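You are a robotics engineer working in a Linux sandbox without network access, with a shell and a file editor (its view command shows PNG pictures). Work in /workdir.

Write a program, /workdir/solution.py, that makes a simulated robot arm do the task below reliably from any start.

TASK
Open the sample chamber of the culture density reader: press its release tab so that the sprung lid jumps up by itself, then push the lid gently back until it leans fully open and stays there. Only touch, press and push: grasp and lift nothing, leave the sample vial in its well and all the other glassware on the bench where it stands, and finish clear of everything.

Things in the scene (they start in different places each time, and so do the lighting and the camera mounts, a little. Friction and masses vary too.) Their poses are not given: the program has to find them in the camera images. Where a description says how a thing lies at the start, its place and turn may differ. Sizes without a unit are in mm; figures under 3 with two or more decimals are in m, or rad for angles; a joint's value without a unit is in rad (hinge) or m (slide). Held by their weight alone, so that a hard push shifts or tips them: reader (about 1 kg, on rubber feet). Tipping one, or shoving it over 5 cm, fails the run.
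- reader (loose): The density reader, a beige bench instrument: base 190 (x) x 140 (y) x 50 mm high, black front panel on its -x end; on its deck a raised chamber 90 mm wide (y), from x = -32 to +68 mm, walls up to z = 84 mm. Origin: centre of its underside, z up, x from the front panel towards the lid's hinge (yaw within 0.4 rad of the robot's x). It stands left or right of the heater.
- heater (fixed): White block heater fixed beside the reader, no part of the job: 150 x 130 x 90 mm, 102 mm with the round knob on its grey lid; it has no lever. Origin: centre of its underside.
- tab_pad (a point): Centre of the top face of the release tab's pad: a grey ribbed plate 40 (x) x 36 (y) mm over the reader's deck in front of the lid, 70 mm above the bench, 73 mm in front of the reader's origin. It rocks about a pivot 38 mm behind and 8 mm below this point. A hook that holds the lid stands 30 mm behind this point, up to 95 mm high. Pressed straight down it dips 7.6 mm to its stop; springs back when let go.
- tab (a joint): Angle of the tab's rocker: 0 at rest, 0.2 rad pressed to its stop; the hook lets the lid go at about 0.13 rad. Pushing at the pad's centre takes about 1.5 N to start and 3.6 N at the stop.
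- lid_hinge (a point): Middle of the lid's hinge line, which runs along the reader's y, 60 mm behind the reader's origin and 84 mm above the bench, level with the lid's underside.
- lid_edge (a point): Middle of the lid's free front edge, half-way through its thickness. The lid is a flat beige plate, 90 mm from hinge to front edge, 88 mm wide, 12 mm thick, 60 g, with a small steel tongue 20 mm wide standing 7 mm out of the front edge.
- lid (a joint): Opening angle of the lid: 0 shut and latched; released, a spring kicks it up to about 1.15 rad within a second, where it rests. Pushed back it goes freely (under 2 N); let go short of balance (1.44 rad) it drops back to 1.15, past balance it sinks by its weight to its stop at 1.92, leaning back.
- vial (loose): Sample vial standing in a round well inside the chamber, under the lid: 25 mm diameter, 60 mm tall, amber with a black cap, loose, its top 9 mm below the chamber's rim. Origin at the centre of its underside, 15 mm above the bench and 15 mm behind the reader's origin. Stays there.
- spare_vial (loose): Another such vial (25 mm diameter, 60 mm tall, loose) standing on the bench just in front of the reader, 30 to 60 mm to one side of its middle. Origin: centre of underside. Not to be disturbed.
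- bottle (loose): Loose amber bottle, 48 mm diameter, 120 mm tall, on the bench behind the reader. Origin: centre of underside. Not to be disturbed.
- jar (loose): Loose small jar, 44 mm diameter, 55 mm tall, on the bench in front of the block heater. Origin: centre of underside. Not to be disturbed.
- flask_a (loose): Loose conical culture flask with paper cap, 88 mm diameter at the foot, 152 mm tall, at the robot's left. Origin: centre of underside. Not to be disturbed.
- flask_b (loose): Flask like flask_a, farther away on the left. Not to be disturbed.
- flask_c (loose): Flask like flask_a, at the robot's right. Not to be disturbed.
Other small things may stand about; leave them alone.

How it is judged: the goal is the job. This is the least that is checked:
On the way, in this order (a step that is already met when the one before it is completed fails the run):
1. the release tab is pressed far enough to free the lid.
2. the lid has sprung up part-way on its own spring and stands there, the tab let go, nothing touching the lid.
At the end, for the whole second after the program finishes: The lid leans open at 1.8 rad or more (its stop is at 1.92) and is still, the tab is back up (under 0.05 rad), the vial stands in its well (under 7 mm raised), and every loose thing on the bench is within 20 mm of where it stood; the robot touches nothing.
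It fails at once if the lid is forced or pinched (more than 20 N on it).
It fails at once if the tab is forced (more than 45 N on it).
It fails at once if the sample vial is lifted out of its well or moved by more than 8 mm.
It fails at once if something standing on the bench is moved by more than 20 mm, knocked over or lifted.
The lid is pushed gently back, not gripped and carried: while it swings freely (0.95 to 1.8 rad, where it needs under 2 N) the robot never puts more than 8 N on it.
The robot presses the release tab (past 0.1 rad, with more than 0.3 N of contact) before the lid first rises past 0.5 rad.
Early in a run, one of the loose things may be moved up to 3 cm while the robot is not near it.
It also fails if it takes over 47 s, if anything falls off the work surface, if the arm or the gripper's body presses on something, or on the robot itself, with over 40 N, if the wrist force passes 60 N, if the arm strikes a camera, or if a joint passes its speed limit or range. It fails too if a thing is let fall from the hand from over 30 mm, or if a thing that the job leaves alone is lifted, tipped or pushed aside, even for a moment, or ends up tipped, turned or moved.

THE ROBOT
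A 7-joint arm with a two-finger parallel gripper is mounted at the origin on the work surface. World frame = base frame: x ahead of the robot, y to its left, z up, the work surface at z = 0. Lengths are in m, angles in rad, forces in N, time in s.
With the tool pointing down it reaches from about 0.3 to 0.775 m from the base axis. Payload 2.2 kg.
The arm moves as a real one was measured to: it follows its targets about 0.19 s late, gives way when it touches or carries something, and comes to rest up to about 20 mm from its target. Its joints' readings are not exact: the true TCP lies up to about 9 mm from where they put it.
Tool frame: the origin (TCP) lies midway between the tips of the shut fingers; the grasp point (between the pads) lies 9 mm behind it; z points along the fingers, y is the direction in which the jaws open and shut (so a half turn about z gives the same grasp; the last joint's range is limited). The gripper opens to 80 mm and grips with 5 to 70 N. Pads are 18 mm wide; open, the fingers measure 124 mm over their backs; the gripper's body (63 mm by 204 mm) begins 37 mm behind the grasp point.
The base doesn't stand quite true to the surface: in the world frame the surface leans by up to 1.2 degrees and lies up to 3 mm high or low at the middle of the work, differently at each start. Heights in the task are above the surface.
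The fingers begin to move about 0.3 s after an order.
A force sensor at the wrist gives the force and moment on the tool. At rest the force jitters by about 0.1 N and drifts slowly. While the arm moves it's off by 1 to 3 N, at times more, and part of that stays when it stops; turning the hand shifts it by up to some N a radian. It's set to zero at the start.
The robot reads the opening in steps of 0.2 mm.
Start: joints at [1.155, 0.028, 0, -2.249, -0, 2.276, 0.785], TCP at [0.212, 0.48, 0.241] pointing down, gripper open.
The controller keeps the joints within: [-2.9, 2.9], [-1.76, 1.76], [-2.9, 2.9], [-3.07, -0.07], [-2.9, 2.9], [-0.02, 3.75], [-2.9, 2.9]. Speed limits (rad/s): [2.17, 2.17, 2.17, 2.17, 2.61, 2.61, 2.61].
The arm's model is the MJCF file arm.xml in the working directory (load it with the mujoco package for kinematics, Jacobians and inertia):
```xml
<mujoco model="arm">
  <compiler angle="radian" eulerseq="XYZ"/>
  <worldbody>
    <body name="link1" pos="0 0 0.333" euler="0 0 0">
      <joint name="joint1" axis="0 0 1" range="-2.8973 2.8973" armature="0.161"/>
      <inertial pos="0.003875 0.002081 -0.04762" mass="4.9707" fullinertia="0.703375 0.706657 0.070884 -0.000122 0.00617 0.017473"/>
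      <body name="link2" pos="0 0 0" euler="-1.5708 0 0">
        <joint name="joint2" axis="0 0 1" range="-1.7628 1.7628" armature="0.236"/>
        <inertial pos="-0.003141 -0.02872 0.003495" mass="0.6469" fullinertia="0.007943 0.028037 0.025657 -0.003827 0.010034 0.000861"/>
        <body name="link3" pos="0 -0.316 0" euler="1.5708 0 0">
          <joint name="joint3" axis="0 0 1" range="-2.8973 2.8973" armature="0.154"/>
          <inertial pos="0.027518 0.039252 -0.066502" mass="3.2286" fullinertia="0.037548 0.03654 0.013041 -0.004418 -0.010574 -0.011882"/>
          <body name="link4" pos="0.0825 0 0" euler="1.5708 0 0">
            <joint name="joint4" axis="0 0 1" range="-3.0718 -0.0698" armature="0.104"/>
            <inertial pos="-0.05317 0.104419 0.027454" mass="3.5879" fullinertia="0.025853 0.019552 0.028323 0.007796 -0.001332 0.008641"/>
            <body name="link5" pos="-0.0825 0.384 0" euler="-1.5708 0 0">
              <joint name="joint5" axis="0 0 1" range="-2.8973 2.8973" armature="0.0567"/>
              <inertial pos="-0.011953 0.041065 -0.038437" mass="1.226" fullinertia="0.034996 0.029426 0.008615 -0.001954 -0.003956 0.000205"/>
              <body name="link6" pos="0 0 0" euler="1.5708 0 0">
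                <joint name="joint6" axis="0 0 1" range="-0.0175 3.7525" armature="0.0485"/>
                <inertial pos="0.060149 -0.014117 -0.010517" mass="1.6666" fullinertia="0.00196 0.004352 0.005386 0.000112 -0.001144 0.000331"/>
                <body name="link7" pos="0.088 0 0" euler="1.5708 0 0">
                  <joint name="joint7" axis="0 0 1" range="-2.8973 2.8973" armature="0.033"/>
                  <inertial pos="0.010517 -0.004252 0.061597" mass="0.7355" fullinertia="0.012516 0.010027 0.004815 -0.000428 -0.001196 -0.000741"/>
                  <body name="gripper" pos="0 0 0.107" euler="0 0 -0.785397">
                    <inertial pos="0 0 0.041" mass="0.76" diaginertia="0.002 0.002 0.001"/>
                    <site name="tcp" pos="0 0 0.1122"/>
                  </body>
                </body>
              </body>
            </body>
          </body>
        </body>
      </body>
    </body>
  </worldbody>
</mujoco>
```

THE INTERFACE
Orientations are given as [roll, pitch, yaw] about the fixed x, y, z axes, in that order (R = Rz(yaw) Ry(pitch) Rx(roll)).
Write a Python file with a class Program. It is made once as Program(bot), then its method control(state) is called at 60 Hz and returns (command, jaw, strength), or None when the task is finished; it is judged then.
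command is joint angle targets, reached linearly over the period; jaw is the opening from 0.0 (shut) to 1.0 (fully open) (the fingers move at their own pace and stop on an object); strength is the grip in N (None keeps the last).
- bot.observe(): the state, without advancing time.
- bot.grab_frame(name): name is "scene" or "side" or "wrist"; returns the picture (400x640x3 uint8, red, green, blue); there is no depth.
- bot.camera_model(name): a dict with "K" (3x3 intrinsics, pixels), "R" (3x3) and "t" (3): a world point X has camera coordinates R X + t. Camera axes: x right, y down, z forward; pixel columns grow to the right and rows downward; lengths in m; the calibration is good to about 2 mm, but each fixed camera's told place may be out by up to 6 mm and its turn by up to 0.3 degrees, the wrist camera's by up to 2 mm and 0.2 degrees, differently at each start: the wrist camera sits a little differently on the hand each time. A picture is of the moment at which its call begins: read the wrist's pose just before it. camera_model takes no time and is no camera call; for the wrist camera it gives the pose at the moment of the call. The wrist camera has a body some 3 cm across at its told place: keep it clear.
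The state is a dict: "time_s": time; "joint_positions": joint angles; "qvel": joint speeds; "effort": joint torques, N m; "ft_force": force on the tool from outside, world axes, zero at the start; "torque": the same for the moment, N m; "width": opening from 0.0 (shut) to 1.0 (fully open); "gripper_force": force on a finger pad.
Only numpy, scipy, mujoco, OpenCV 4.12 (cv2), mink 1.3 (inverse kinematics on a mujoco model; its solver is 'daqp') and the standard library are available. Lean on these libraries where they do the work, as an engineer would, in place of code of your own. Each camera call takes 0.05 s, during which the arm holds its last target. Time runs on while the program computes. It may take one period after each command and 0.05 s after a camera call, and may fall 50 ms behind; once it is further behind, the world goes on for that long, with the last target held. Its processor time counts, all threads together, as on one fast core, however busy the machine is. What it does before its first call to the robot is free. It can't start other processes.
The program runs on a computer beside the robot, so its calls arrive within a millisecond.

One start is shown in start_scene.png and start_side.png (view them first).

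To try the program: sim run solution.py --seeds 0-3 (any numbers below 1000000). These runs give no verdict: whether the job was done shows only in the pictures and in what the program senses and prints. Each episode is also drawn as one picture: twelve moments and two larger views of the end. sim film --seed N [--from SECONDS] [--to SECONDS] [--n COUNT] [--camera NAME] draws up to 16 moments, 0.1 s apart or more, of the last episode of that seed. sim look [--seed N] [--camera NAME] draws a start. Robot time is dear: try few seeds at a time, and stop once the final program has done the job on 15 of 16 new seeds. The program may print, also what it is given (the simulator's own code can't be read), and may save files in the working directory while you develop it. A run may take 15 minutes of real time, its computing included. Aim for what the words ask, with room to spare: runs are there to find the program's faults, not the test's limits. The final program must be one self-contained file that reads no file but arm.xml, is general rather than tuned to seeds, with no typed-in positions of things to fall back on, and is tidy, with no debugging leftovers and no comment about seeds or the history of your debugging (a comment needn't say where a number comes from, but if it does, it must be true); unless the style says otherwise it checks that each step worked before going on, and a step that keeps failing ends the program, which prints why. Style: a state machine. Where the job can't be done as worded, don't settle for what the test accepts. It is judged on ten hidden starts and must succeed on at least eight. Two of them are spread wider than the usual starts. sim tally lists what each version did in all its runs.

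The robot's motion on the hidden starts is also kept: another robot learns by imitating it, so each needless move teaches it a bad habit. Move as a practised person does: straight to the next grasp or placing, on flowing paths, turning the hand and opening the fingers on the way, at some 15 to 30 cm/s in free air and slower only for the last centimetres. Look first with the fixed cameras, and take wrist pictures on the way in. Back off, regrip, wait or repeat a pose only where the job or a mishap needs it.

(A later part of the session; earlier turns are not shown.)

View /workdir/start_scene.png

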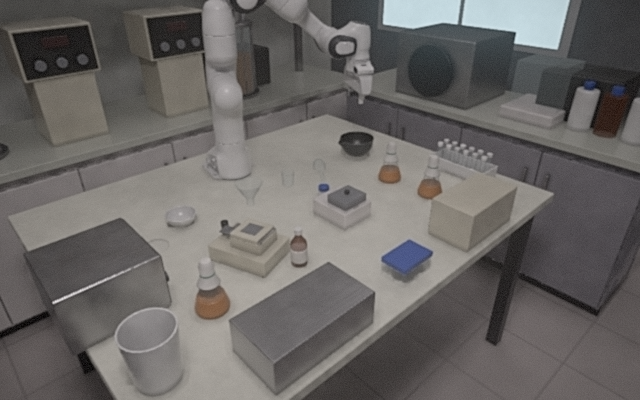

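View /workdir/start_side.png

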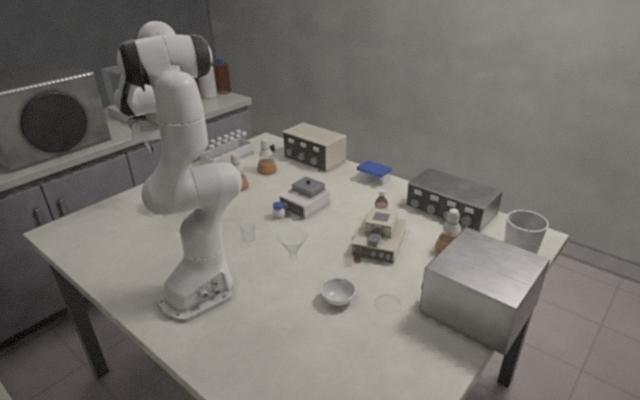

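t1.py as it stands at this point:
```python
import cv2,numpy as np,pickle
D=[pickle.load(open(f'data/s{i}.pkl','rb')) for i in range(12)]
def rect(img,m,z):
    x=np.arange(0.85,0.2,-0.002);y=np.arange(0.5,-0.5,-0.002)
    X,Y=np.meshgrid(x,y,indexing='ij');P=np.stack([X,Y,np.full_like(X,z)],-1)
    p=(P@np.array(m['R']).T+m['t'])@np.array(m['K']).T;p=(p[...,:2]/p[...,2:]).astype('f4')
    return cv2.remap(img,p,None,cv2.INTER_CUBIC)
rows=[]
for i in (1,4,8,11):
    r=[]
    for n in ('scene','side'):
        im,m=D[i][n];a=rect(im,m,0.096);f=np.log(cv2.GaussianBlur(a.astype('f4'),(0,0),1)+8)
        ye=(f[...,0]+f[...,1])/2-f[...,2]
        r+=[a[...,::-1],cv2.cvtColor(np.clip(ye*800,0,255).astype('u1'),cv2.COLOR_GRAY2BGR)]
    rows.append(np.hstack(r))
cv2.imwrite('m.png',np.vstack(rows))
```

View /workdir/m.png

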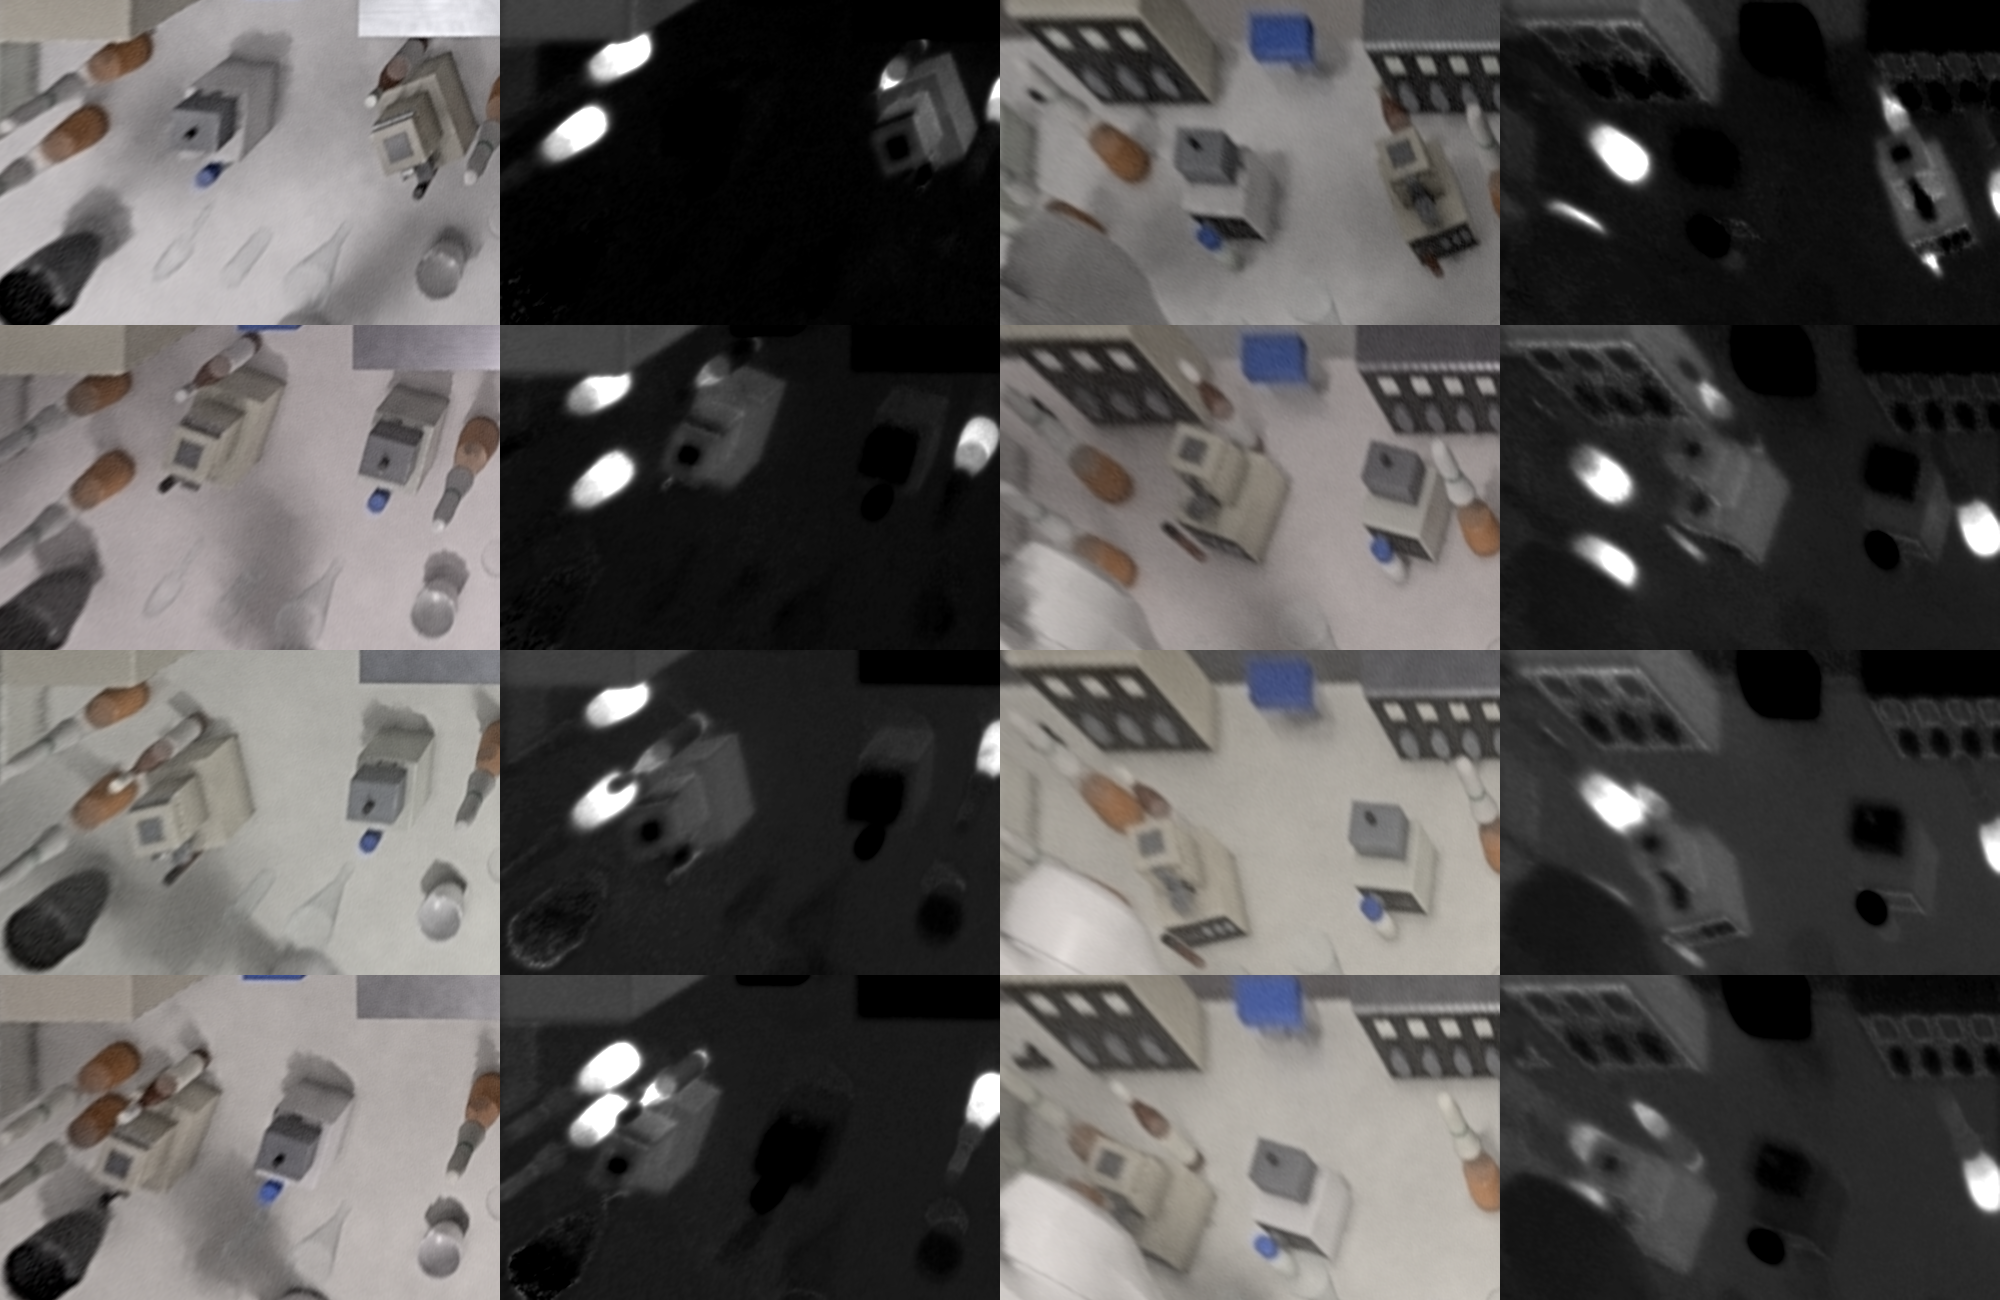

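```bash
cd /workdir; cat > vis.py <<'E'
import cv2
import numpy as np
from scipy.spatial.transform import Rotation

# ---- The reader's shape, in its own frame: boxes as (low corner, high corner) ----
BASE = np.array([[-95, -70, 3], [95, 70, 50]]) * 1e-3
CHAMBER = np.array([[-32, -45, 50], [68, 45, 84]]) * 1e-3
LID = np.array([[-30, -44, 84], [60, 44, 96]]) * 1e-3
LABEL = np.array([[-9, -22, 96], [39, 22, 96]]) * 1e-3
PAD = np.array([[-93, -18, 70], [-53, 18, 70]]) * 1e-3
HINGE = np.array([0.060, 0.0, 0.084])


def rot_z(angle):
    return Rotation.from_euler("z", angle).as_matrix()


def rot_y(angle):
    return Rotation.from_euler("y", angle).as_matrix()


def to_world(pose, points):
    """Reader-frame points in the world; a pose is (x, y, z, yaw)."""
    return points @ rot_z(pose[3]).T + pose[:3]


class View:
    """One calibrated picture, kept as two channels: log brightness and yellowness."""

    def __init__(self, image, model):
        self.K, self.R, self.t = (np.asarray(model[k], float) for k in "KRt")
        self.eye = -self.R.T @ self.t
        logs = cv2.log(cv2.GaussianBlur(image.astype(np.float32), (0, 0), 0.8) + 8)
        self.channels = cv2.transform(logs, np.array([[1 / 3, 1 / 3, 1 / 3], [1.5, 1.5, -3]]))

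    def project(self, points):
        p = (points @ self.R.T + self.t) @ self.K.T
        return p[..., :2] / np.maximum(p[..., 2:], 1e-3)

    def contains(self, pixels, margin=4):
        size = np.array(self.channels.shape[1::-1])
        return np.all((pixels > margin) & (pixels < size - margin), axis=-1)

    def sample(self, pixels):
        return cv2.remap(self.channels, pixels.astype(np.float32), None, cv2.INTER_LINEAR,
                         borderMode=cv2.BORDER_REPLICATE)

    def edge_frames(self, points, directions):
        """Pixels of edge points and the edges' unit normals in the picture."""
        pixels = self.project(points)
        along = self.project(points + 1e-3 * directions) - pixels
        along /= np.linalg.norm(along, axis=-1, keepdims=True) + 1e-9
        return pixels, along[..., ::-1] * [1, -1]


def box_edges(box, step, top_only=False):
    """Points along a box's edges, and the edge direction at each."""
    points, directions = [], []
    for axis in range(2 if top_only else 3):
        a, b = (i for i in range(3) if i != axis)
        count = max(int((box[1, axis] - box[0, axis]) / step), 1)
        run = np.linspace(box[0, axis], box[1, axis], count + 2)[1:-1]
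        for u in box[:, a]:
            for v in box[1:, b] if top_only else box[:, b]:
                edge = np.zeros((count, 3))
                edge[:, axis], edge[:, a], edge[:, b] = run, u, v
                points.append(edge)
                directions.append(np.tile(np.eye(3)[axis], (count, 1)))
    return np.array([np.vstack(points), np.vstack(directions)])


def hidden_by(box, points, eye):
    """Whether the box lies between each point and the eye."""
    inner = box + [[5e-4], [-5e-4]]
    hits = (inner[:, None] - points) / (eye - points + 1e-12)
    return np.maximum(hits.min(0).max(1), 0) < hits.max(0).min(1)


SHUT_EDGES = np.concatenate([box_edges(BASE, 0.008), box_edges(CHAMBER, 0.010),
                             box_edges(LID, 0.006, True), box_edges(LABEL, 0.003, True),
                             box_edges(PAD, 0.004, True)], axis=1)


def visible_edges(view, pose):
    """The shut reader's edge points that the view shows, with directions (reader frame)."""
    points = SHUT_EDGES[0]
    eye = (view.eye - pose[:3]) @ rot_z(pose[3])
    seen = view.contains(view.project(to_world(pose, points)))
    for box in (BASE, CHAMBER, LID):
        seen &= ~hidden_by(box, points, eye)
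    return SHUT_EDGES[:, seen]


def edge_support(view, points, directions, reach=1.2):
    """How clearly (0 to 1) the picture has an edge of that direction at each world point."""
    pixels, normals = view.edge_frames(points, directions)
    along = normals[:, ::-1] * [1, -1]
    s = view.sample(pixels + reach * np.array([normals, -normals, along, -along]))
    contrast = np.linalg.norm(s[0] - s[1], axis=-1) - np.linalg.norm(s[2] - s[3], axis=-1)
    return np.tanh(contrast / 0.1)


def pose_support(views, pose):
    scores = []
    for view in views:
        points, directions = visible_edges(view, pose)
        if len(points) < 50:
            return 0.0
        scores.append(edge_support(view, to_world(pose, points),
                                   directions @ rot_z(pose[3]).T).mean())
    return float(np.mean(scores))


def fit_pose(views, pose, reaches):
    """Pull the model's edges on to the pictures' edges, searching `reaches` pixels in turn."""
    pose = np.array(pose, float)
    for reach in reaches:
        rows, gaps, weights = [], [], []
        offsets = np.arange(-reach - 1, reach + 1.01, 0.25)
        for view in views:
            points, directions = visible_edges(view, pose)
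            if len(points) < 50:
                return pose
            pixels, normals = view.edge_frames(to_world(pose, points),
                                               directions @ rot_z(pose[3]).T)
            profile = view.sample(pixels[:, None] + offsets[:, None] * normals[:, None])
            contrast = np.linalg.norm(profile[:, 8:] - profile[:, :-8], axis=-1)
            contrast *= np.exp(-0.3 * (offsets[4:-4] / reach) ** 2)
            gaps.append(offsets[4:-4][contrast.argmax(1)])
            weights.append(np.tanh(contrast.max(1) / 0.15) ** 2)
            shifts = [view.project(to_world(pose + d, points)) - pixels for d in 1e-4 * np.eye(4)]
            rows.append((np.array(shifts) * normals).sum(-1).T / 1e-4)
        rows, gaps, weights = np.vstack(rows), np.hstack(gaps), np.hstack(weights)
        step = np.zeros(4)
        for scale in (0.6, 0.4, 0.25):
            w = np.sqrt(weights / (1 + ((gaps - rows @ step) / (scale * reach)) ** 2))
            step = np.linalg.lstsq(rows * w[:, None], gaps * w, rcond=None)[0]
        pose += step
    return pose


def label_candidates(views, low, high, height, yaw, count):
    """The places within a world rectangle that look most like the lid's grey label on beige."""
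    cell, half = 0.003, 12
    grid = np.stack(np.meshgrid(np.arange(low[0], high[0], cell), np.arange(low[1], high[1], cell),
                                [height], indexing="ij"), -1)[:, :, 0]
    local = np.moveaxis(np.mgrid[-half:half + 1, -half:half + 1], 0, -1) * cell @ rot_z(yaw)[:2, :2]
    template = np.any(np.abs(local) > (LABEL[1, :2] - LABEL[0, :2]) / 2, -1).astype(np.float32)
    template = cv2.GaussianBlur(template, (0, 0), 1.0)
    score = sum(cv2.matchTemplate(channel, template, cv2.TM_CCOEFF_NORMED)
                for view in views for channel in cv2.split(view.sample(view.project(grid))))
    places = []
    for _ in range(count):
        _, _, _, (col, row) = cv2.minMaxLoc(score)
        places.append(grid[row + half, col + half])
        cv2.circle(score, (col, row), half, -9.0, -1)
    return places


def pose_under_label(place, yaw):
    return np.append(place - rot_z(yaw) @ LABEL.mean(0), yaw)


def find_reader(views):
    """Search the bench within the arm's reach; returns (pose, support)."""
    fits = []
    for place in label_candidates(views, (0.25, -0.58), (0.82, 0.58), LABEL[0, 2], 0.0, 4):
        guess = max((pose_under_label(place, yaw) for yaw in np.linspace(-0.6, 0.6, 13)),
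                    key=lambda pose: pose_support(views, pose))
        pose = fit_pose(views, guess, (4, 3, 2, 2))
        fits.append((pose, pose_support(views, pose)))
    return fits
E
cat > t2.py <<'E'
from vis import *
import pickle,time
np.set_printoptions(precision=3,suppress=True)
def draw(im,v,pose,s=4,h=50):
    c=v.project(to_world(pose,np.array([0,0,.05]))).astype(int)
    a=cv2.resize(im[c[1]-h:c[1]+h,c[0]-h:c[0]+h,::-1],None,fx=s,fy=s,interpolation=cv2.INTER_CUBIC)
    for p in v.project(to_world(pose,visible_edges(v,pose)[0])): cv2.circle(a,tuple(((p-c+h+.5)*s).astype(int).tolist()),1,(0,0,255),-1)
    return a
out=[]
for i in range(12):
    d=pickle.load(open(f'data/s{i}.pkl','rb'));t=time.process_time()
    V=[View(*d[n]) for n in('scene','side')]
    F=find_reader(V);p=max(F,key=lambda f:f[1])[0]
    print(i,p,np.array([f[1] for f in F]),round(time.process_time()-t,2))
    out+=[draw(d[n][0],v,p,3) for n,v in zip(('scene','side'),V)]
cv2.imwrite('m.png',np.vstack([np.hstack(out[i:i+6]) for i in range(0,24,6)]))
E
python t2.py
```

View /workdir/m.png

```text
0 [ 0.58   0.123  0.008 -0.41 ] [0.225 0.148 0.457 0.15 ] 0.1
1 [ 0.536 -0.3   -0.005  0.351] [0.633 0.264 0.17  0.057] 0.09
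2 [ 0.559  0.259  0.003 -0.27 ] [0.477 0.068 0.097 0.246] 0.1
3 [ 0.584 -0.143 -0.004  0.082] [0.565 0.13  0.303 0.013] 0.09
4 [ 0.581  0.12   0.003 -0.321] [0.55  0.331 0.093 0.146] 0.09
5 [ 0.48  -0.285 -0.004 -0.204] [0.614 0.264 0.117 0.006] 0.09
6 [ 0.504  0.232  0.006 -0.121] [0.553 0.323 0.098 0.161] 0.09
7 [ 0.622 -0.106  0.001 -0.224] [0.543 0.294 0.041 0.077] 0.09
8 [ 0.464  0.203 -0.008  0.347] [0.369 0.198 0.059 0.201] 0.09
9 [ 0.483 -0.199 -0.002  0.211] [0.596 0.082 0.191 0.233] 0.09
10 [ 0.56   0.077 -0.002 -0.301] [0.573 0.234 0.138 0.15 ] 0.09
11 [ 0.456  0.274 -0.001 -0.374] [0.358 0.192 0.204 0.067] 0.09
```

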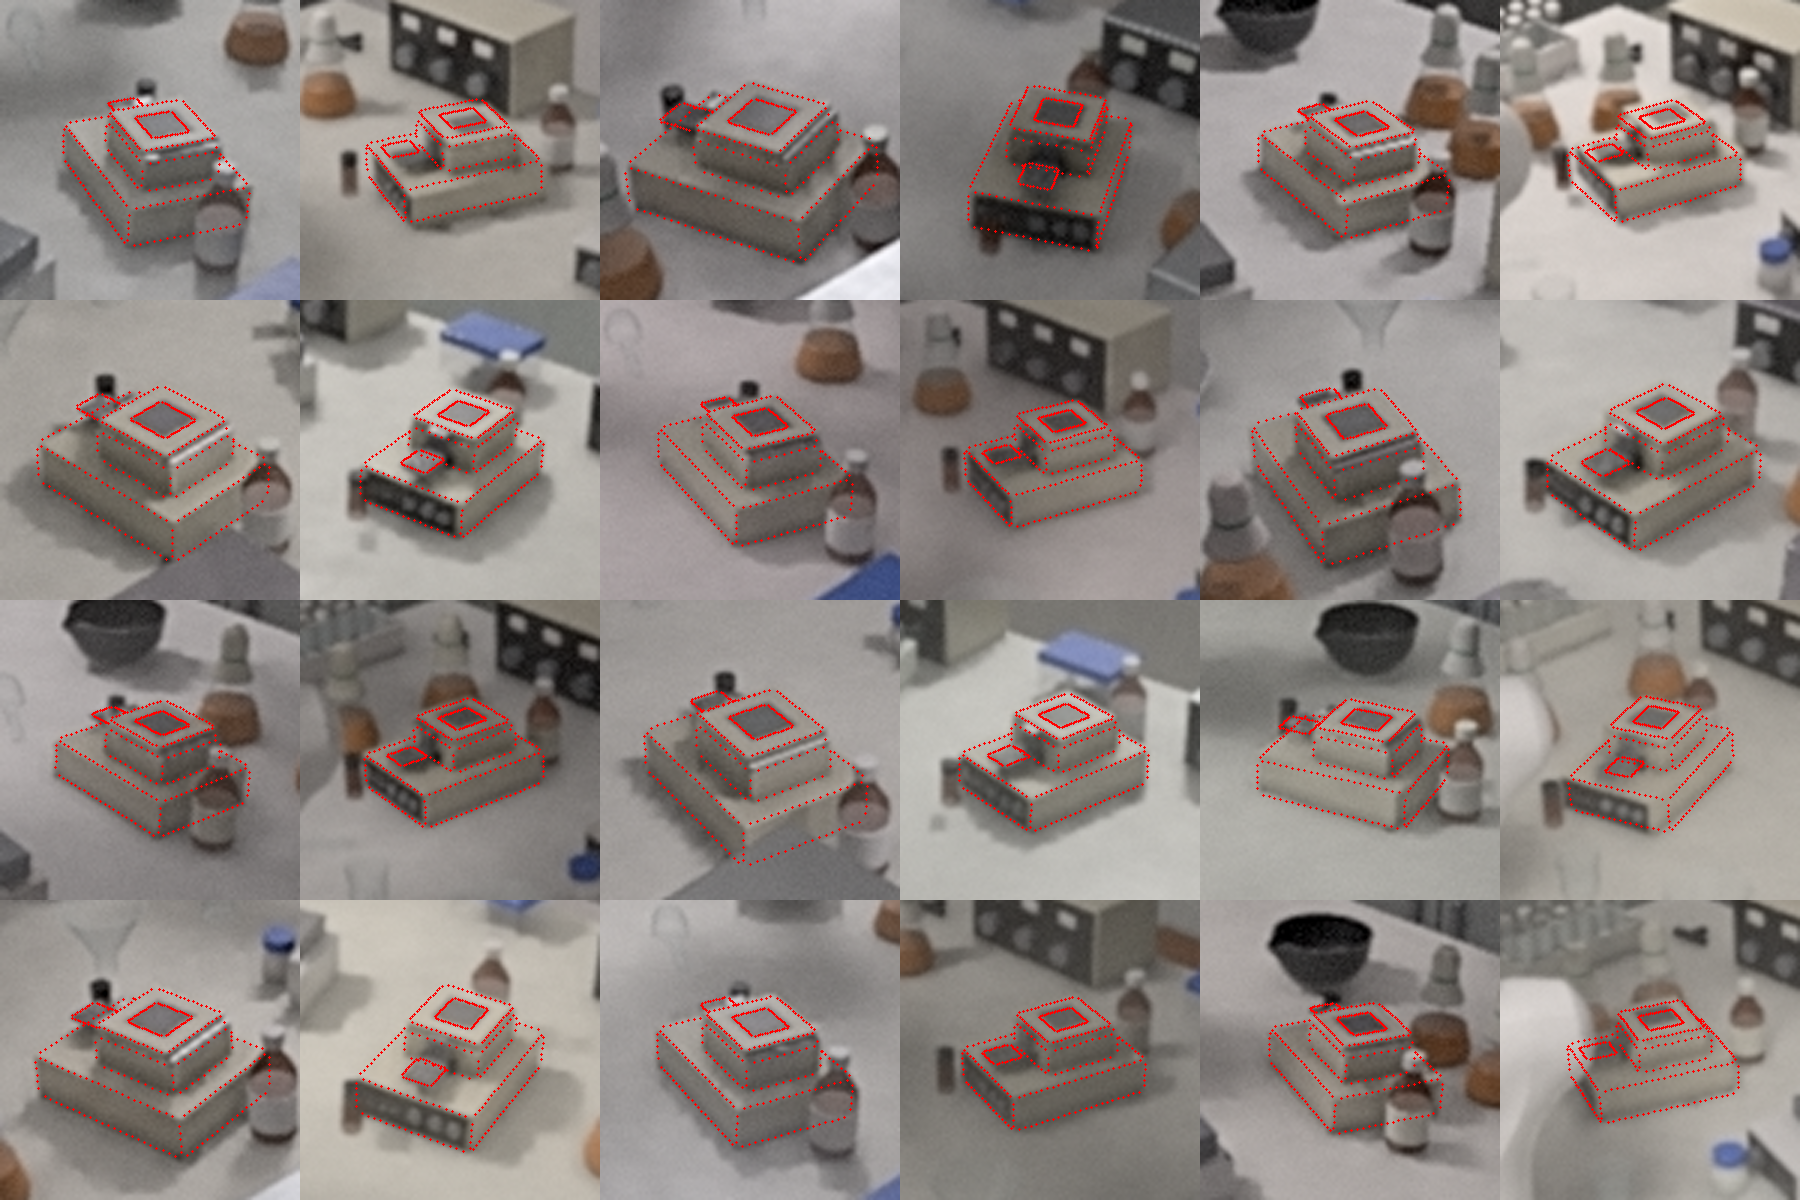

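```bash
cd /workdir; python - <<'E'
s=open('vis.py').read()
i=s.index('def label_candidates')
s=s[:i]+'''def plane_grid(low, high, height, cell):
    axes = np.arange(low[0], high[0], cell), np.arange(low[1], high[1], cell), [height]
    return np.stack(np.meshgrid(*axes, indexing="ij"), -1)[:, :, 0]


def label_candidates(views, low, high, bench_heights, yaw, count):
    """The places within a world rectangle that look most like the lid's grey label on beige."""
    cell, half = 0.004, 9
    local = np.moveaxis(np.mgrid[-half:half + 1, -half:half + 1], 0, -1) * cell @ rot_z(yaw)[:2, :2]
    template = np.any(np.abs(local) > (LABEL[1, :2] - LABEL[0, :2]) / 2, -1).astype(np.float32)
    template = cv2.GaussianBlur(template, (0, 0), 1.0)
    grids = [plane_grid(low, high, z + LABEL[0, 2], cell) for z in bench_heights]
    scores = np.array([sum(cv2.matchTemplate(channel, template, cv2.TM_CCOEFF_NORMED)
                           for view in views
                           for channel in cv2.split(view.sample(view.project(grid))))
                       for grid in grids])
    best, places = scores.max(0), []
    for _ in range(count):
        col, row = cv2.minMaxLoc(best)[3]
        places.append(grids[scores[:, row, col].argmax()][row + half, col + half])
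        cv2.circle(best, (col, row), half, -9.0, -1)
    return places


def pose_under_label(place, yaw):
    return np.append(place - rot_z(yaw) @ LABEL.mean(0), yaw)


def beigeness(views, pose):
    """How much yellower the reader's deck is than the bench around it."""
    deck = to_world(pose, plane_grid(BASE[0], BASE[1], BASE[1, 2], 0.01))
    bench = to_world(pose, plane_grid((-0.3, -0.3), (0.2, 0.3), 0.0, 0.02))
    return np.mean([np.median(view.sample(view.project(deck))[..., 1])
                    - np.median(view.sample(view.project(bench))[..., 1]) for view in views])


def find_reader(views):
    """Search the bench within the arm's reach; returns (pose, support)."""
    fits = []
    for place in label_candidates(views, (0.25, -0.58), (0.82, 0.58),
                                  np.linspace(-0.012, 0.012, 7), 0.0, 4):
        guess = max((pose_under_label(place, yaw) for yaw in np.linspace(-0.6, 0.6, 13)),
                    key=lambda pose: pose_support(views, pose))
        pose = fit_pose(views, guess, (4, 3, 2, 2))
        fits.append((pose, pose_support(views, pose), beigeness(views,pose)))
    return fits
'''
open('vis.py','w').write(s)
E
cat > t3.py <<'E'
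from vis import *
import pickle,time,mujoco,mink
np.set_printoptions(precision=3,suppress=True,linewidth=200)
P=[]
for i in range(12):
    d=pickle.load(open(f'data/s{i}.pkl','rb'));t=time.process_time()
    V=[View(*d[n]) for n in('scene','side')]
    F=find_reader(V);p=max(F,key=lambda f:f[1])[0];P.append(p)
    print(i,p,np.array([f[1] for f in F]),np.array([f[2] for f in F]),round(time.process_time()-t,2))
    v=V[0];n,l,st,c=cv2.connectedComponentsWithStats((v.channels[...,1]>1.3).astype('u1'))
    o=[]
    for k in range(1,n):
        if st[k,4]>60:
            r=v.R.T@np.linalg.inv(v.K)@[*c[k],1];X=v.eye+r*(0.017-v.eye[2])/r[2]
            L=(X-p[:3])@rot_z(p[3])
            if np.linalg.norm(L)<.35:o.append((X[:2],L[:2]))
    print('     flasks',*o)
m=mujoco.MjModel.from_xml_path('arm.xml');q0=np.array([1.155,0.028,0,-2.249,0,2.276,0.785])
c=mink.Configuration(m);c.update(d['st']['joint_positions']);T=c.get_transform_frame_to_world('tcp','site')
w=View(*d['wrist']);print('cam in tool',T.inverse().apply(w.eye), T.rotation().as_matrix())
for p in P+[np.array(x) for x in([.42,.05,0,0],[.42,-.1,0,.45],[.43,.33,0,-.5],[.68,.3,0,-.45])]:
    c.update(q0);ft=mink.FrameTask('tcp','site',1,.3);pt=mink.PostureTask(m,np.array([0,0,1,0,1,0,0])*.01+1e-4);pt.set_target(q0)
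    T0=c.get_transform_frame_to_world('tcp','site')
    R1=mink.SO3.from_matrix(rot_z(p[3])@rot_y(-.44)@np.diag([1,-1,-1]));x1=to_world(p,np.array([-.078,0,.062]))
    Q=[]
    for s in np.r_[np.linspace(0,1,100),np.ones(30)]:
        ft.set_target(mink.SE3.from_rotation_and_translation(T0.rotation().interpolate(R1,s),T0.translation()*(1-s)+s*x1))
        c.integrate_inplace(mink.solve_ik(c,[ft,pt],1,'daqp',damping=1e-3),1);Q.append(c.q.copy())
    print(p,c.q,ft.compute_error(c),np.abs(np.diff(Q,axis=0)).max())
E
python t3.py
```

```text
0 [ 0.576  0.114  0.007 -0.321] [0.436 0.228 0.23  0.378] [ 0.105 -0.027 -0.065  0.116] 0.13
     flasks
1 [ 0.536 -0.3   -0.005  0.353] [0.634 0.277 0.165 0.068] [ 0.201 -0.014  0.128 -0.001] 0.13
     flasks (array([ 0.582, -0.48 ]), array([-0.019, -0.185]))
2 [ 0.566  0.251  0.008 -0.354] [0.566 0.303 0.207 0.062] [ 0.206  0.198  0.008 -0.044] 0.13
     flasks (array([0.519, 0.483]), array([-0.124,  0.201])) (array([0.635, 0.416]), array([0.008, 0.178]))
3 [ 0.584 -0.143 -0.004  0.082] [0.565 0.124 0.318 0.123] [ 0.126  0.013 -0.054  0.007] 0.13
     flasks
4 [ 0.581  0.12   0.003 -0.321] [0.55  0.196 0.253 0.057] [ 0.174 -0.009  0.001 -0.002] 0.13
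     flasks
5 [ 0.48  -0.285 -0.004 -0.205] [0.614 0.257 0.117 0.197] [ 0.164 -0.016 -0.002 -0.001] 0.13
     flasks (array([ 0.581, -0.467]), array([ 0.136, -0.158]))
6 [ 0.504  0.232  0.006 -0.12 ] [0.554 0.321 0.187 0.372] [0.21  0.015 0.027 0.214] 0.12
     flasks
7 [ 0.622 -0.106  0.001 -0.223] [0.542 0.299 0.041 0.067] [ 0.129 -0.005  0.001  0.059] 0.12
     flasks
8 [ 0.46   0.209 -0.011  0.231] [0.492 0.214 0.247 0.113] [ 0.119 -0.04  -0.035  0.015] 0.13
     flasks
9 [ 0.483 -0.199 -0.002  0.212] [0.597 0.068 0.128 0.277] [ 0.103  0.02  -0.002 -0.077] 0.13
     flasks (array([ 0.526, -0.426]), array([-0.006, -0.231]))
10 [ 0.56   0.077 -0.002 -0.3  ] [0.573 0.234 0.036 0.111] [ 0.099 -0.061  0.008  0.053] 0.13
     flasks
11 [ 0.457  0.274 -0.001 -0.373] [0.358 0.232 0.201 0.115] [ 0.158 -0.095 -0.073  0.032] 0.12
     flasks (array([0.486, 0.413]), array([-0.023,  0.14 ])) (array([0.597, 0.384]), array([0.091, 0.154]))
cam in tool [ 0.084  0.012 -0.092] [[ 0.404  0.915 -0.002]
 [ 0.915 -0.404 -0.005]
 [-0.005 -0.    -1.   ]]
[ 0.576  0.114  0.007 -0.321] [ 1.06   0.495 -0.703 -2.525 -0.063  3.236  1.64 ] [-0.     0.    -0.    -0.001  0.001 -0.   ] 0.039315882700439286
[ 0.536 -0.3   -0.005  0.353] [-1.055  0.512  0.421 -2.243  0.725  2.872 -0.961] [-0.    -0.     0.    -0.001  0.002  0.   ] 0.10433184046693222
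[ 0.566  0.251  0.008 -0.354] [ 1.253  0.554 -0.68  -2.322 -0.267  2.995  2.09 ] [-0.     0.    -0.    -0.     0.001 -0.   ] 0.0191736553105728
[ 0.584 -0.143 -0.004  0.082] [-0.829  0.487  0.487 -2.519  0.048  3.346  0.22 ] [-0.     0.    -0.     0.001  0.001  0.   ] 0.08712253938372483
[ 0.581  0.12   0.003 -0.321] [ 1.05   0.514 -0.681 -2.5   -0.039  3.228  1.632] [-0.     0.    -0.    -0.001  0.001 -0.   ] 0.03592638435467377
[ 0.48  -0.285 -0.004 -0.205] [-1.121  0.426  0.383 -2.639 -0.309  3.421  0.506] [ 0.     0.    -0.     0.002  0.    -0.   ] 0.05679212142631268
[ 0.504  0.232  0.006 -0.12 ] [ 1.42   0.478 -0.81  -2.613 -0.148  3.262  1.778] [-0.     0.    -0.    -0.001  0.001 -0.   ] 0.040464054099345836
[ 0.622 -0.106  0.001 -0.223] [-0.068  0.462 -0.083 -2.457  0.001  3.355  0.872] [-0. -0. -0. -0.  0. -0.] 0.02933426658224586
[ 0.46   0.209 -0.011  0.231] [-0.3    0.361  0.593 -2.53  -2.154  2.903  2.897] [-0.001  0.001  0.     0.005  0.007  0.   ] 0.10129805391887564
[ 0.483 -0.199 -0.002  0.212] [ 1.628 -0.501 -2.192 -2.678  0.408  3.289 -0.525] [ 0.     0.     0.001 -0.001 -0.004 -0.   ] 0.08582336918846556
[ 0.56   0.077 -0.002 -0.3  ] [ 0.962  0.478 -0.666 -2.608 -0.053  3.34   1.542] [-0.     0.    -0.    -0.001  0.001 -0.   ] 0.05969873135797088
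[ 0.457  0.274 -0.001 -0.373] [ 1.418  0.422 -0.705 -2.485 -0.736  2.946  2.656] [-0.     0.    -0.     0.002  0.002 -0.   ] 0.024370750541743647
[0.42 0.05 0.   0.  ] [-1.955 -0.441  2.083 -3.034 -0.48   3.752  1.504] [-0.002  0.001  0.003  0.008  0.012  0.   ] 0.09076426383273017
[ 0.42 -0.1   0.    0.45] [ 1.384 -0.494 -1.909 -2.91   0.436  3.331 -0.723] [-0.     0.     0.001 -0.001 -0.001 -0.   ] 0.1315954355484661
[ 0.43  0.33  0.   -0.5 ] [ 1.391  0.44  -0.521 -2.351 -0.596  2.742  2.756] [ 0.     0.    -0.     0.001  0.001 -0.   ] 0.02353962613381655
[ 0.68  0.3   0.   -0.45] [ 0.927  0.775 -0.417 -1.796 -0.25   2.721  2.104] [-0.     0.    -0.    -0.     0.001  0.   ] 0.015176946173559802
```

```bash
cd /workdir; python - <<'E'
s=open('vis.py').read()
i=s.index('def find_reader')
s=s[:i]+'''def find_reader(views):
    """Search the bench within the arm's reach; returns the reader's pose, or None."""
    best, best_support = None, MIN_SUPPORT_FAR
    for place in label_candidates(views, (0.25, -0.58), (0.82, 0.58),
                                  np.linspace(-0.012, 0.012, 7), 0.0, 5):
        if beigeness(views, pose_under_label(place, 0.0)) < MIN_BEIGE:
            continue
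        for yaw in np.linspace(-0.45, 0.45, 7):
            pose = fit_pose(views, pose_under_label(place, yaw), (4, 3, 2, 2))
            support = pose_support(views, pose)
            if support > best_support:
                best, best_support = pose, support
    return best


def track_reader(view, pose):
    """Find the reader again in a wrist picture, allowing for a shift of some cm; or None."""
    label = to_world(pose, LABEL.mean(0))
    place, = label_candidates([view], label - 0.09, label + 0.09, [pose[2]], pose[3], 1)
    for guess in (pose_under_label(place, pose[3]), pose):
        fit = fit_pose([view], guess, (12, 8, 4, 2))
        if pose_support([view], fit) > MIN_SUPPORT_NEAR and abs(fit[2] - pose[2]) < 0.025:
            return fit
    return None


def lid_supports(views, pose, angles):
    """Edge support for the lid standing at each of the angles."""
    supports = []
    for angle in angles:
        turn = rot_z(pose[3]) @ rot_y(angle)
        origin = to_world(pose, HINGE) - turn @ HINGE
        points, directions = LID_EDGES[0] @ turn.T + origin, LID_EDGES[1] @ turn.T
        total = 0.0
        for view in views:
            facing = ~hidden_by(LID, LID_EDGES[0], (view.eye - origin) @ turn)
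            support = edge_support(view, points[facing], directions[facing])
            total += np.mean(support * view.contains(view.project(points[facing])))
        supports.append(total / len(views))
    return np.array(supports)
'''
s=s.replace('''def visible_edges''','''LID_EDGES = box_edges(LID, 0.005)


def visible_edges''').replace('''axis=1)


LID_EDGES''','''axis=1)
LID_EDGES''')
s=s.replace('''0.084])
''','''0.084])
MIN_BEIGE, MIN_SUPPORT_FAR, MIN_SUPPORT_NEAR = 0.04, 0.25, 0.3
''',1)
open('vis.py','w').write(s)
E
cat > mot.py <<'E'
import mink, mujoco
from collections import deque
from scipy.interpolate import BSpline
PERIOD = 1 / 60
LAG = 0.19
ACCELERATION = 0.6
PRESS_X, PRESS_TILT, PUSH_TILT = -0.076, 0.47, 0.58
FINGERS_DOWN = np.diag([1.0, -1.0, -1.0])


class Arm:
    """Turns tool poses into joint targets and trims away the arm's standing error."""

    def __init__(self):
        model = mujoco.MjModel.from_xml_path("arm.xml")
        self.plan, self.measured = mink.Configuration(model), mink.Configuration(model)
        self.tool = mink.FrameTask("tcp", "site", position_cost=30.0, orientation_cost=1.0)
        # Holding joints 3 and 5 near zero keeps the elbow up and the wrist from flipping.
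        self.posture = mink.PostureTask(model, cost=[0, 0, 0.18, 0, 0.18, 0, 0])
        self.posture.set_target(np.zeros(7))
        self.limits = [mink.ConfigurationLimit(model, min_distance_from_limits=0.06)]
        self.trim = np.zeros(7)
        self.history = deque(maxlen=30)

    def solve(self, position, rotation):
        self.tool.set_target(mink.SE3.from_rotation_and_translation(
            mink.SO3.from_matrix(rotation), position))
        speed = mink.solve_ik(self.plan, [self.tool, self.posture], PERIOD, "daqp",
                              damping=0.3, limits=self.limits)
        self.plan.integrate_inplace(speed / max(1.0, np.abs(speed).max() / 1.6), PERIOD)

    def tcp(self, state):
        self.measured.update(state["joint_positions"])
        return self.measured.get_transform_frame_to_world("tcp", "site").translation()

    def command(self, state, trim_gain):
        self.history.append(np.append(state["time_s"], self.plan.q))
        times, *joints = np.array(self.history).T
        due = np.array([np.interp(state["time_s"] - LAG, times, q) for q in joints])
        self.trim += trim_gain * PERIOD * (due - state["joint_positions"])
        self.trim = np.clip(self.trim, -0.05, 0.05)
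        return self.plan.q + self.trim


def stroke(corners, speed, slow_length=0.0, slow_speed=None):
    """Points (x, y, z, tilt, turn), one per period, on a smooth curve that rounds the corners."""
    degree = min(len(corners) - 1, 3)
    knots = np.pad(np.linspace(0, 1, len(corners) - degree + 1), degree, mode="edge")
    curve = BSpline(knots, np.array(corners), degree)
    u = np.linspace(0, 1, 400)
    steps = np.linalg.norm(np.diff(curve(u), axis=0) * [1, 1, 1, 0.15, 0.15], axis=1)
    done = np.append(0, np.cumsum(steps))
    left = done[-1] - done
    speeds = np.minimum(speed, np.sqrt(2 * ACCELERATION * np.minimum(done, left)))
    if slow_length:
        braking = ACCELERATION * np.maximum(left - slow_length, 0)
        speeds = np.minimum(speeds, np.sqrt(slow_speed ** 2 + braking))
    times = np.append(0, np.cumsum(2 * steps / (speeds[1:] + speeds[:-1] + 1e-9)))
    return curve(np.interp(np.arange(PERIOD, times[-1] + PERIOD, PERIOD), times, u))


def approach_path(start):
    above = np.array([PRESS_X, 0, 0.25, PRESS_TILT, 0])
    midway = (start + above) / 2
    midway[3] = 0.1
    return stroke([start, midway, above, [PRESS_X, 0, 0.16, PRESS_TILT, 0], [PRESS_X, 0, 0.035, PRESS_TILT, 0]], 0.28, 0.048, 0.025)
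E
cat > t4.py <<'E'
exec(open('vis.py').read()+open('mot.py').read())
import itertools,time
np.set_printoptions(precision=2,suppress=True,linewidth=200)
q0=np.array([1.155,0.028,0,-2.249,0,2.276,0.785])
for x,y,yaw in itertools.product((.44,.52,.65),(-.32,-.1,.3),(-.45,0,.45)):
    p=np.array([x,y,0,yaw]);a=Arm();a.plan.update(q0)
    st=np.r_[(a.tcp({'joint_positions':q0})-p[:3])@rot_z(yaw),0,1.155-yaw]
    A=approach_path(st);A=A[A[:,2]>.063];Q=[];t=time.time()
    def go(A):
        for g in A: a.solve(to_world(p,g[:3]),rot_z(yaw+g[4])@rot_y(-g[3])@FINGERS_DOWN);Q.append(a.plan.q)
        T=a.plan.get_transform_frame_to_world('tcp','site');return lambda v:(T.apply(np.array(v))-p[:3])@rot_z(yaw)
    L=go(A);q=a.plan.q
    cam=L([.084,.012,-.092]);c=np.linalg.norm((cam-HINGE)[[0,2]])-.097
    low=min(L([-.0315,s,-.046])[2] for s in(-.072,.072));end=[L([0,s,-.046])[1:]*1e3 for s in(-.102,.102)]
    L=go(stroke([A[-1],[-.07,0,.15,PUSH_TILT,0],[.06,0,.155,PUSH_TILT,0]],.2))
    print(p,q,'cam %.0f low %.0f'%(c*1e3,low*1e3),np.ravel(end).round(),'push body z %.0f'%(1e3*min(L([.0315,s,-.046])[2] for s in(-.044,.044))),'vmax %.2f T %.1f'%(np.abs(np.diff(Q,axis=0)).max()*60,len(A)/60))
E
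python t4.py
```

```text
[ 0.44 -0.32  0.   -0.45] [-0.89  0.37  0.15 -2.72 -0.16  3.55  0.64] cam 46 low 89 [ 103.  102. -101.  106.] push body z 209 vmax 1.19 T 4.7
[ 0.44 -0.32  0.    0.  ] [-1.45  0.41  0.72 -2.56  0.58  3.13 -0.6 ] cam 35 low 94 [ 102.  106. -102.  105.] push body z 209 vmax 1.48 T 4.8
[ 0.44 -0.32  0.    0.45] [-1.27  0.41  0.45 -2.36  0.66  2.73 -1.15] cam 41 low 90 [ 100.  108. -104.  102.] push body z 210 vmax 0.92 T 4.8
[ 0.44 -0.1   0.   -0.45] [ 0.08  0.29 -0.11 -2.97  0.25  3.69  0.96] cam 44 low 90 [ 101.  107. -103.  103.] push body z 208 vmax 1.60 T 4.0
[ 0.44 -0.1   0.    0.  ] [-0.52  0.29  0.11 -2.97 -0.25  3.69  0.61] cam 44 low 89 [ 103.  103. -101.  106.] push body z 208 vmax 1.60 T 4.0
[ 0.44 -0.1   0.    0.45] [-0.47  0.16  0.15 -2.69  1.29  2.83 -1.25] cam 34 low 89 [  97.  115. -106.   98.] push body z 209 vmax 1.60 T 4.1
[ 0.44  0.3   0.   -0.45] [ 1.24  0.38 -0.44 -2.4  -0.71  2.74  2.74] cam 41 low 90 [ 104.  102. -100.  109.] push body z 210 vmax 1.60 T 3.0
[0.44 0.3  0.   0.  ] [ 1.38  0.37 -0.71 -2.59 -0.66  3.13  2.19] cam 33 low 95 [ 103.  105. -101.  107.] push body z 209 vmax 1.60 T 2.9
[0.44 0.3  0.   0.45] [ 0.81  0.36 -0.12 -2.76  0.14  3.57  0.9 ] cam 45 low 89 [ 101.  106. -103.  103.] push body z 210 vmax 1.36 T 2.9
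[ 0.52 -0.32  0.   -0.45] [-0.7   0.45  0.11 -2.52 -0.06  3.43  0.68] cam 46 low 89 [ 103.  103. -101.  105.] push body z 210 vmax 0.86 T 4.8
[ 0.52 -0.32  0.    0.  ] [-1.33  0.54  0.62 -2.44  0.02  3.22 -0.05] cam 43 low 90 [ 103.  102. -101.  107.] push body z 210 vmax 0.97 T 4.8
[ 0.52 -0.32  0.    0.45] [-1.24  0.54  0.52 -2.21  0.45  2.78 -0.89] cam 42 low 91 [ 101.  106. -103.  104.] push body z 210 vmax 0.90 T 4.9
[ 0.52 -0.1   0.   -0.45] [ 0.18  0.37 -0.21 -2.75  0.24  3.56  0.99] cam 45 low 88 [ 101.  107. -103.  101.] push body z 209 vmax 1.60 T 4.1
[ 0.52 -0.1   0.    0.  ] [-0.46  0.36  0.15 -2.76 -0.18  3.57  0.64] cam 46 low 88 [ 103.  102. -101.  106.] push body z 209 vmax 1.22 T 4.1
[ 0.52 -0.1   0.    0.45] [-0.83  0.33  0.57 -2.55  0.84  3.02 -0.82] cam 32 low 93 [ 100.  110. -104.  103.] push body z 210 vmax 1.45 T 4.2
[ 0.52  0.3   0.   -0.45] [ 1.24  0.52 -0.55 -2.26 -0.47  2.82  2.45] cam 42 low 91 [ 103.  104. -101.  106.] push body z 210 vmax 1.60 T 3.2
[0.52 0.3  0.   0.  ] [ 1.3   0.52 -0.61 -2.48  0.04  3.27  1.54] cam 43 low 89 [ 101.  108. -103.  102.] push body z 209 vmax 1.34 T 3.1
[0.52 0.3  0.   0.45] [ 0.63  0.43 -0.08 -2.56  0.05  3.46  0.86] cam 46 low 89 [ 102.  105. -102.  103.] push body z 210 vmax 1.18 T 3.1
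[ 0.65 -0.32  0.   -0.45] [-0.47  0.61  0.01 -2.14  0.    3.22  0.77] cam 46 low 90 [ 102.  104. -102.  104.] push body z 211 vmax 0.84 T 4.9
[ 0.65 -0.32  0.    0.  ] [-0.92  0.67  0.4  -2.07  0.09  3.08  0.05] cam 44 low 90 [ 103.  103. -101.  106.] push body z 210 vmax 0.75 T 5.0
[ 0.65 -0.32  0.    0.45] [-0.99  0.74  0.43 -1.85  0.29  2.72 -0.62] cam 43 low 91 [ 102.  105. -102.  105.] push body z 211 vmax 0.75 T 5.0
[ 0.65 -0.1   0.   -0.45] [ 0.26  0.54 -0.33 -2.35  0.05  3.29  1.19] cam 44 low 89 [ 101.  107. -103.  102.] push body z 210 vmax 0.71 T 4.3
[ 0.65 -0.1   0.    0.  ] [-0.37  0.52  0.17 -2.37 -0.04  3.34  0.59] cam 46 low 89 [ 103.  103. -101.  106.] push body z 210 vmax 0.73 T 4.3
[ 0.65 -0.1   0.    0.45] [-0.84  0.6   0.57 -2.26  0.11  3.1  -0.18] cam 43 low 90 [ 103.  103. -101.  106.] push body z 210 vmax 0.85 T 4.4
[ 0.65  0.3   0.   -0.45] [ 0.99  0.72 -0.45 -1.9  -0.29  2.76  2.16] cam 43 low 91 [ 102.  105. -102.  105.] push body z 211 vmax 1.11 T 3.5
[0.65 0.3  0.   0.  ] [ 0.9   0.65 -0.4  -2.11 -0.07  3.11  1.47] cam 44 low 90 [ 101.  106. -103.  103.] push body z 210 vmax 0.83 T 3.4
[0.65 0.3  0.   0.45] [ 0.41  0.6   0.02 -2.17 -0.    3.24  0.76] cam 46 low 90 [ 102.  104. -102.  104.] push body z 211 vmax 0.83 T 3.4
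```

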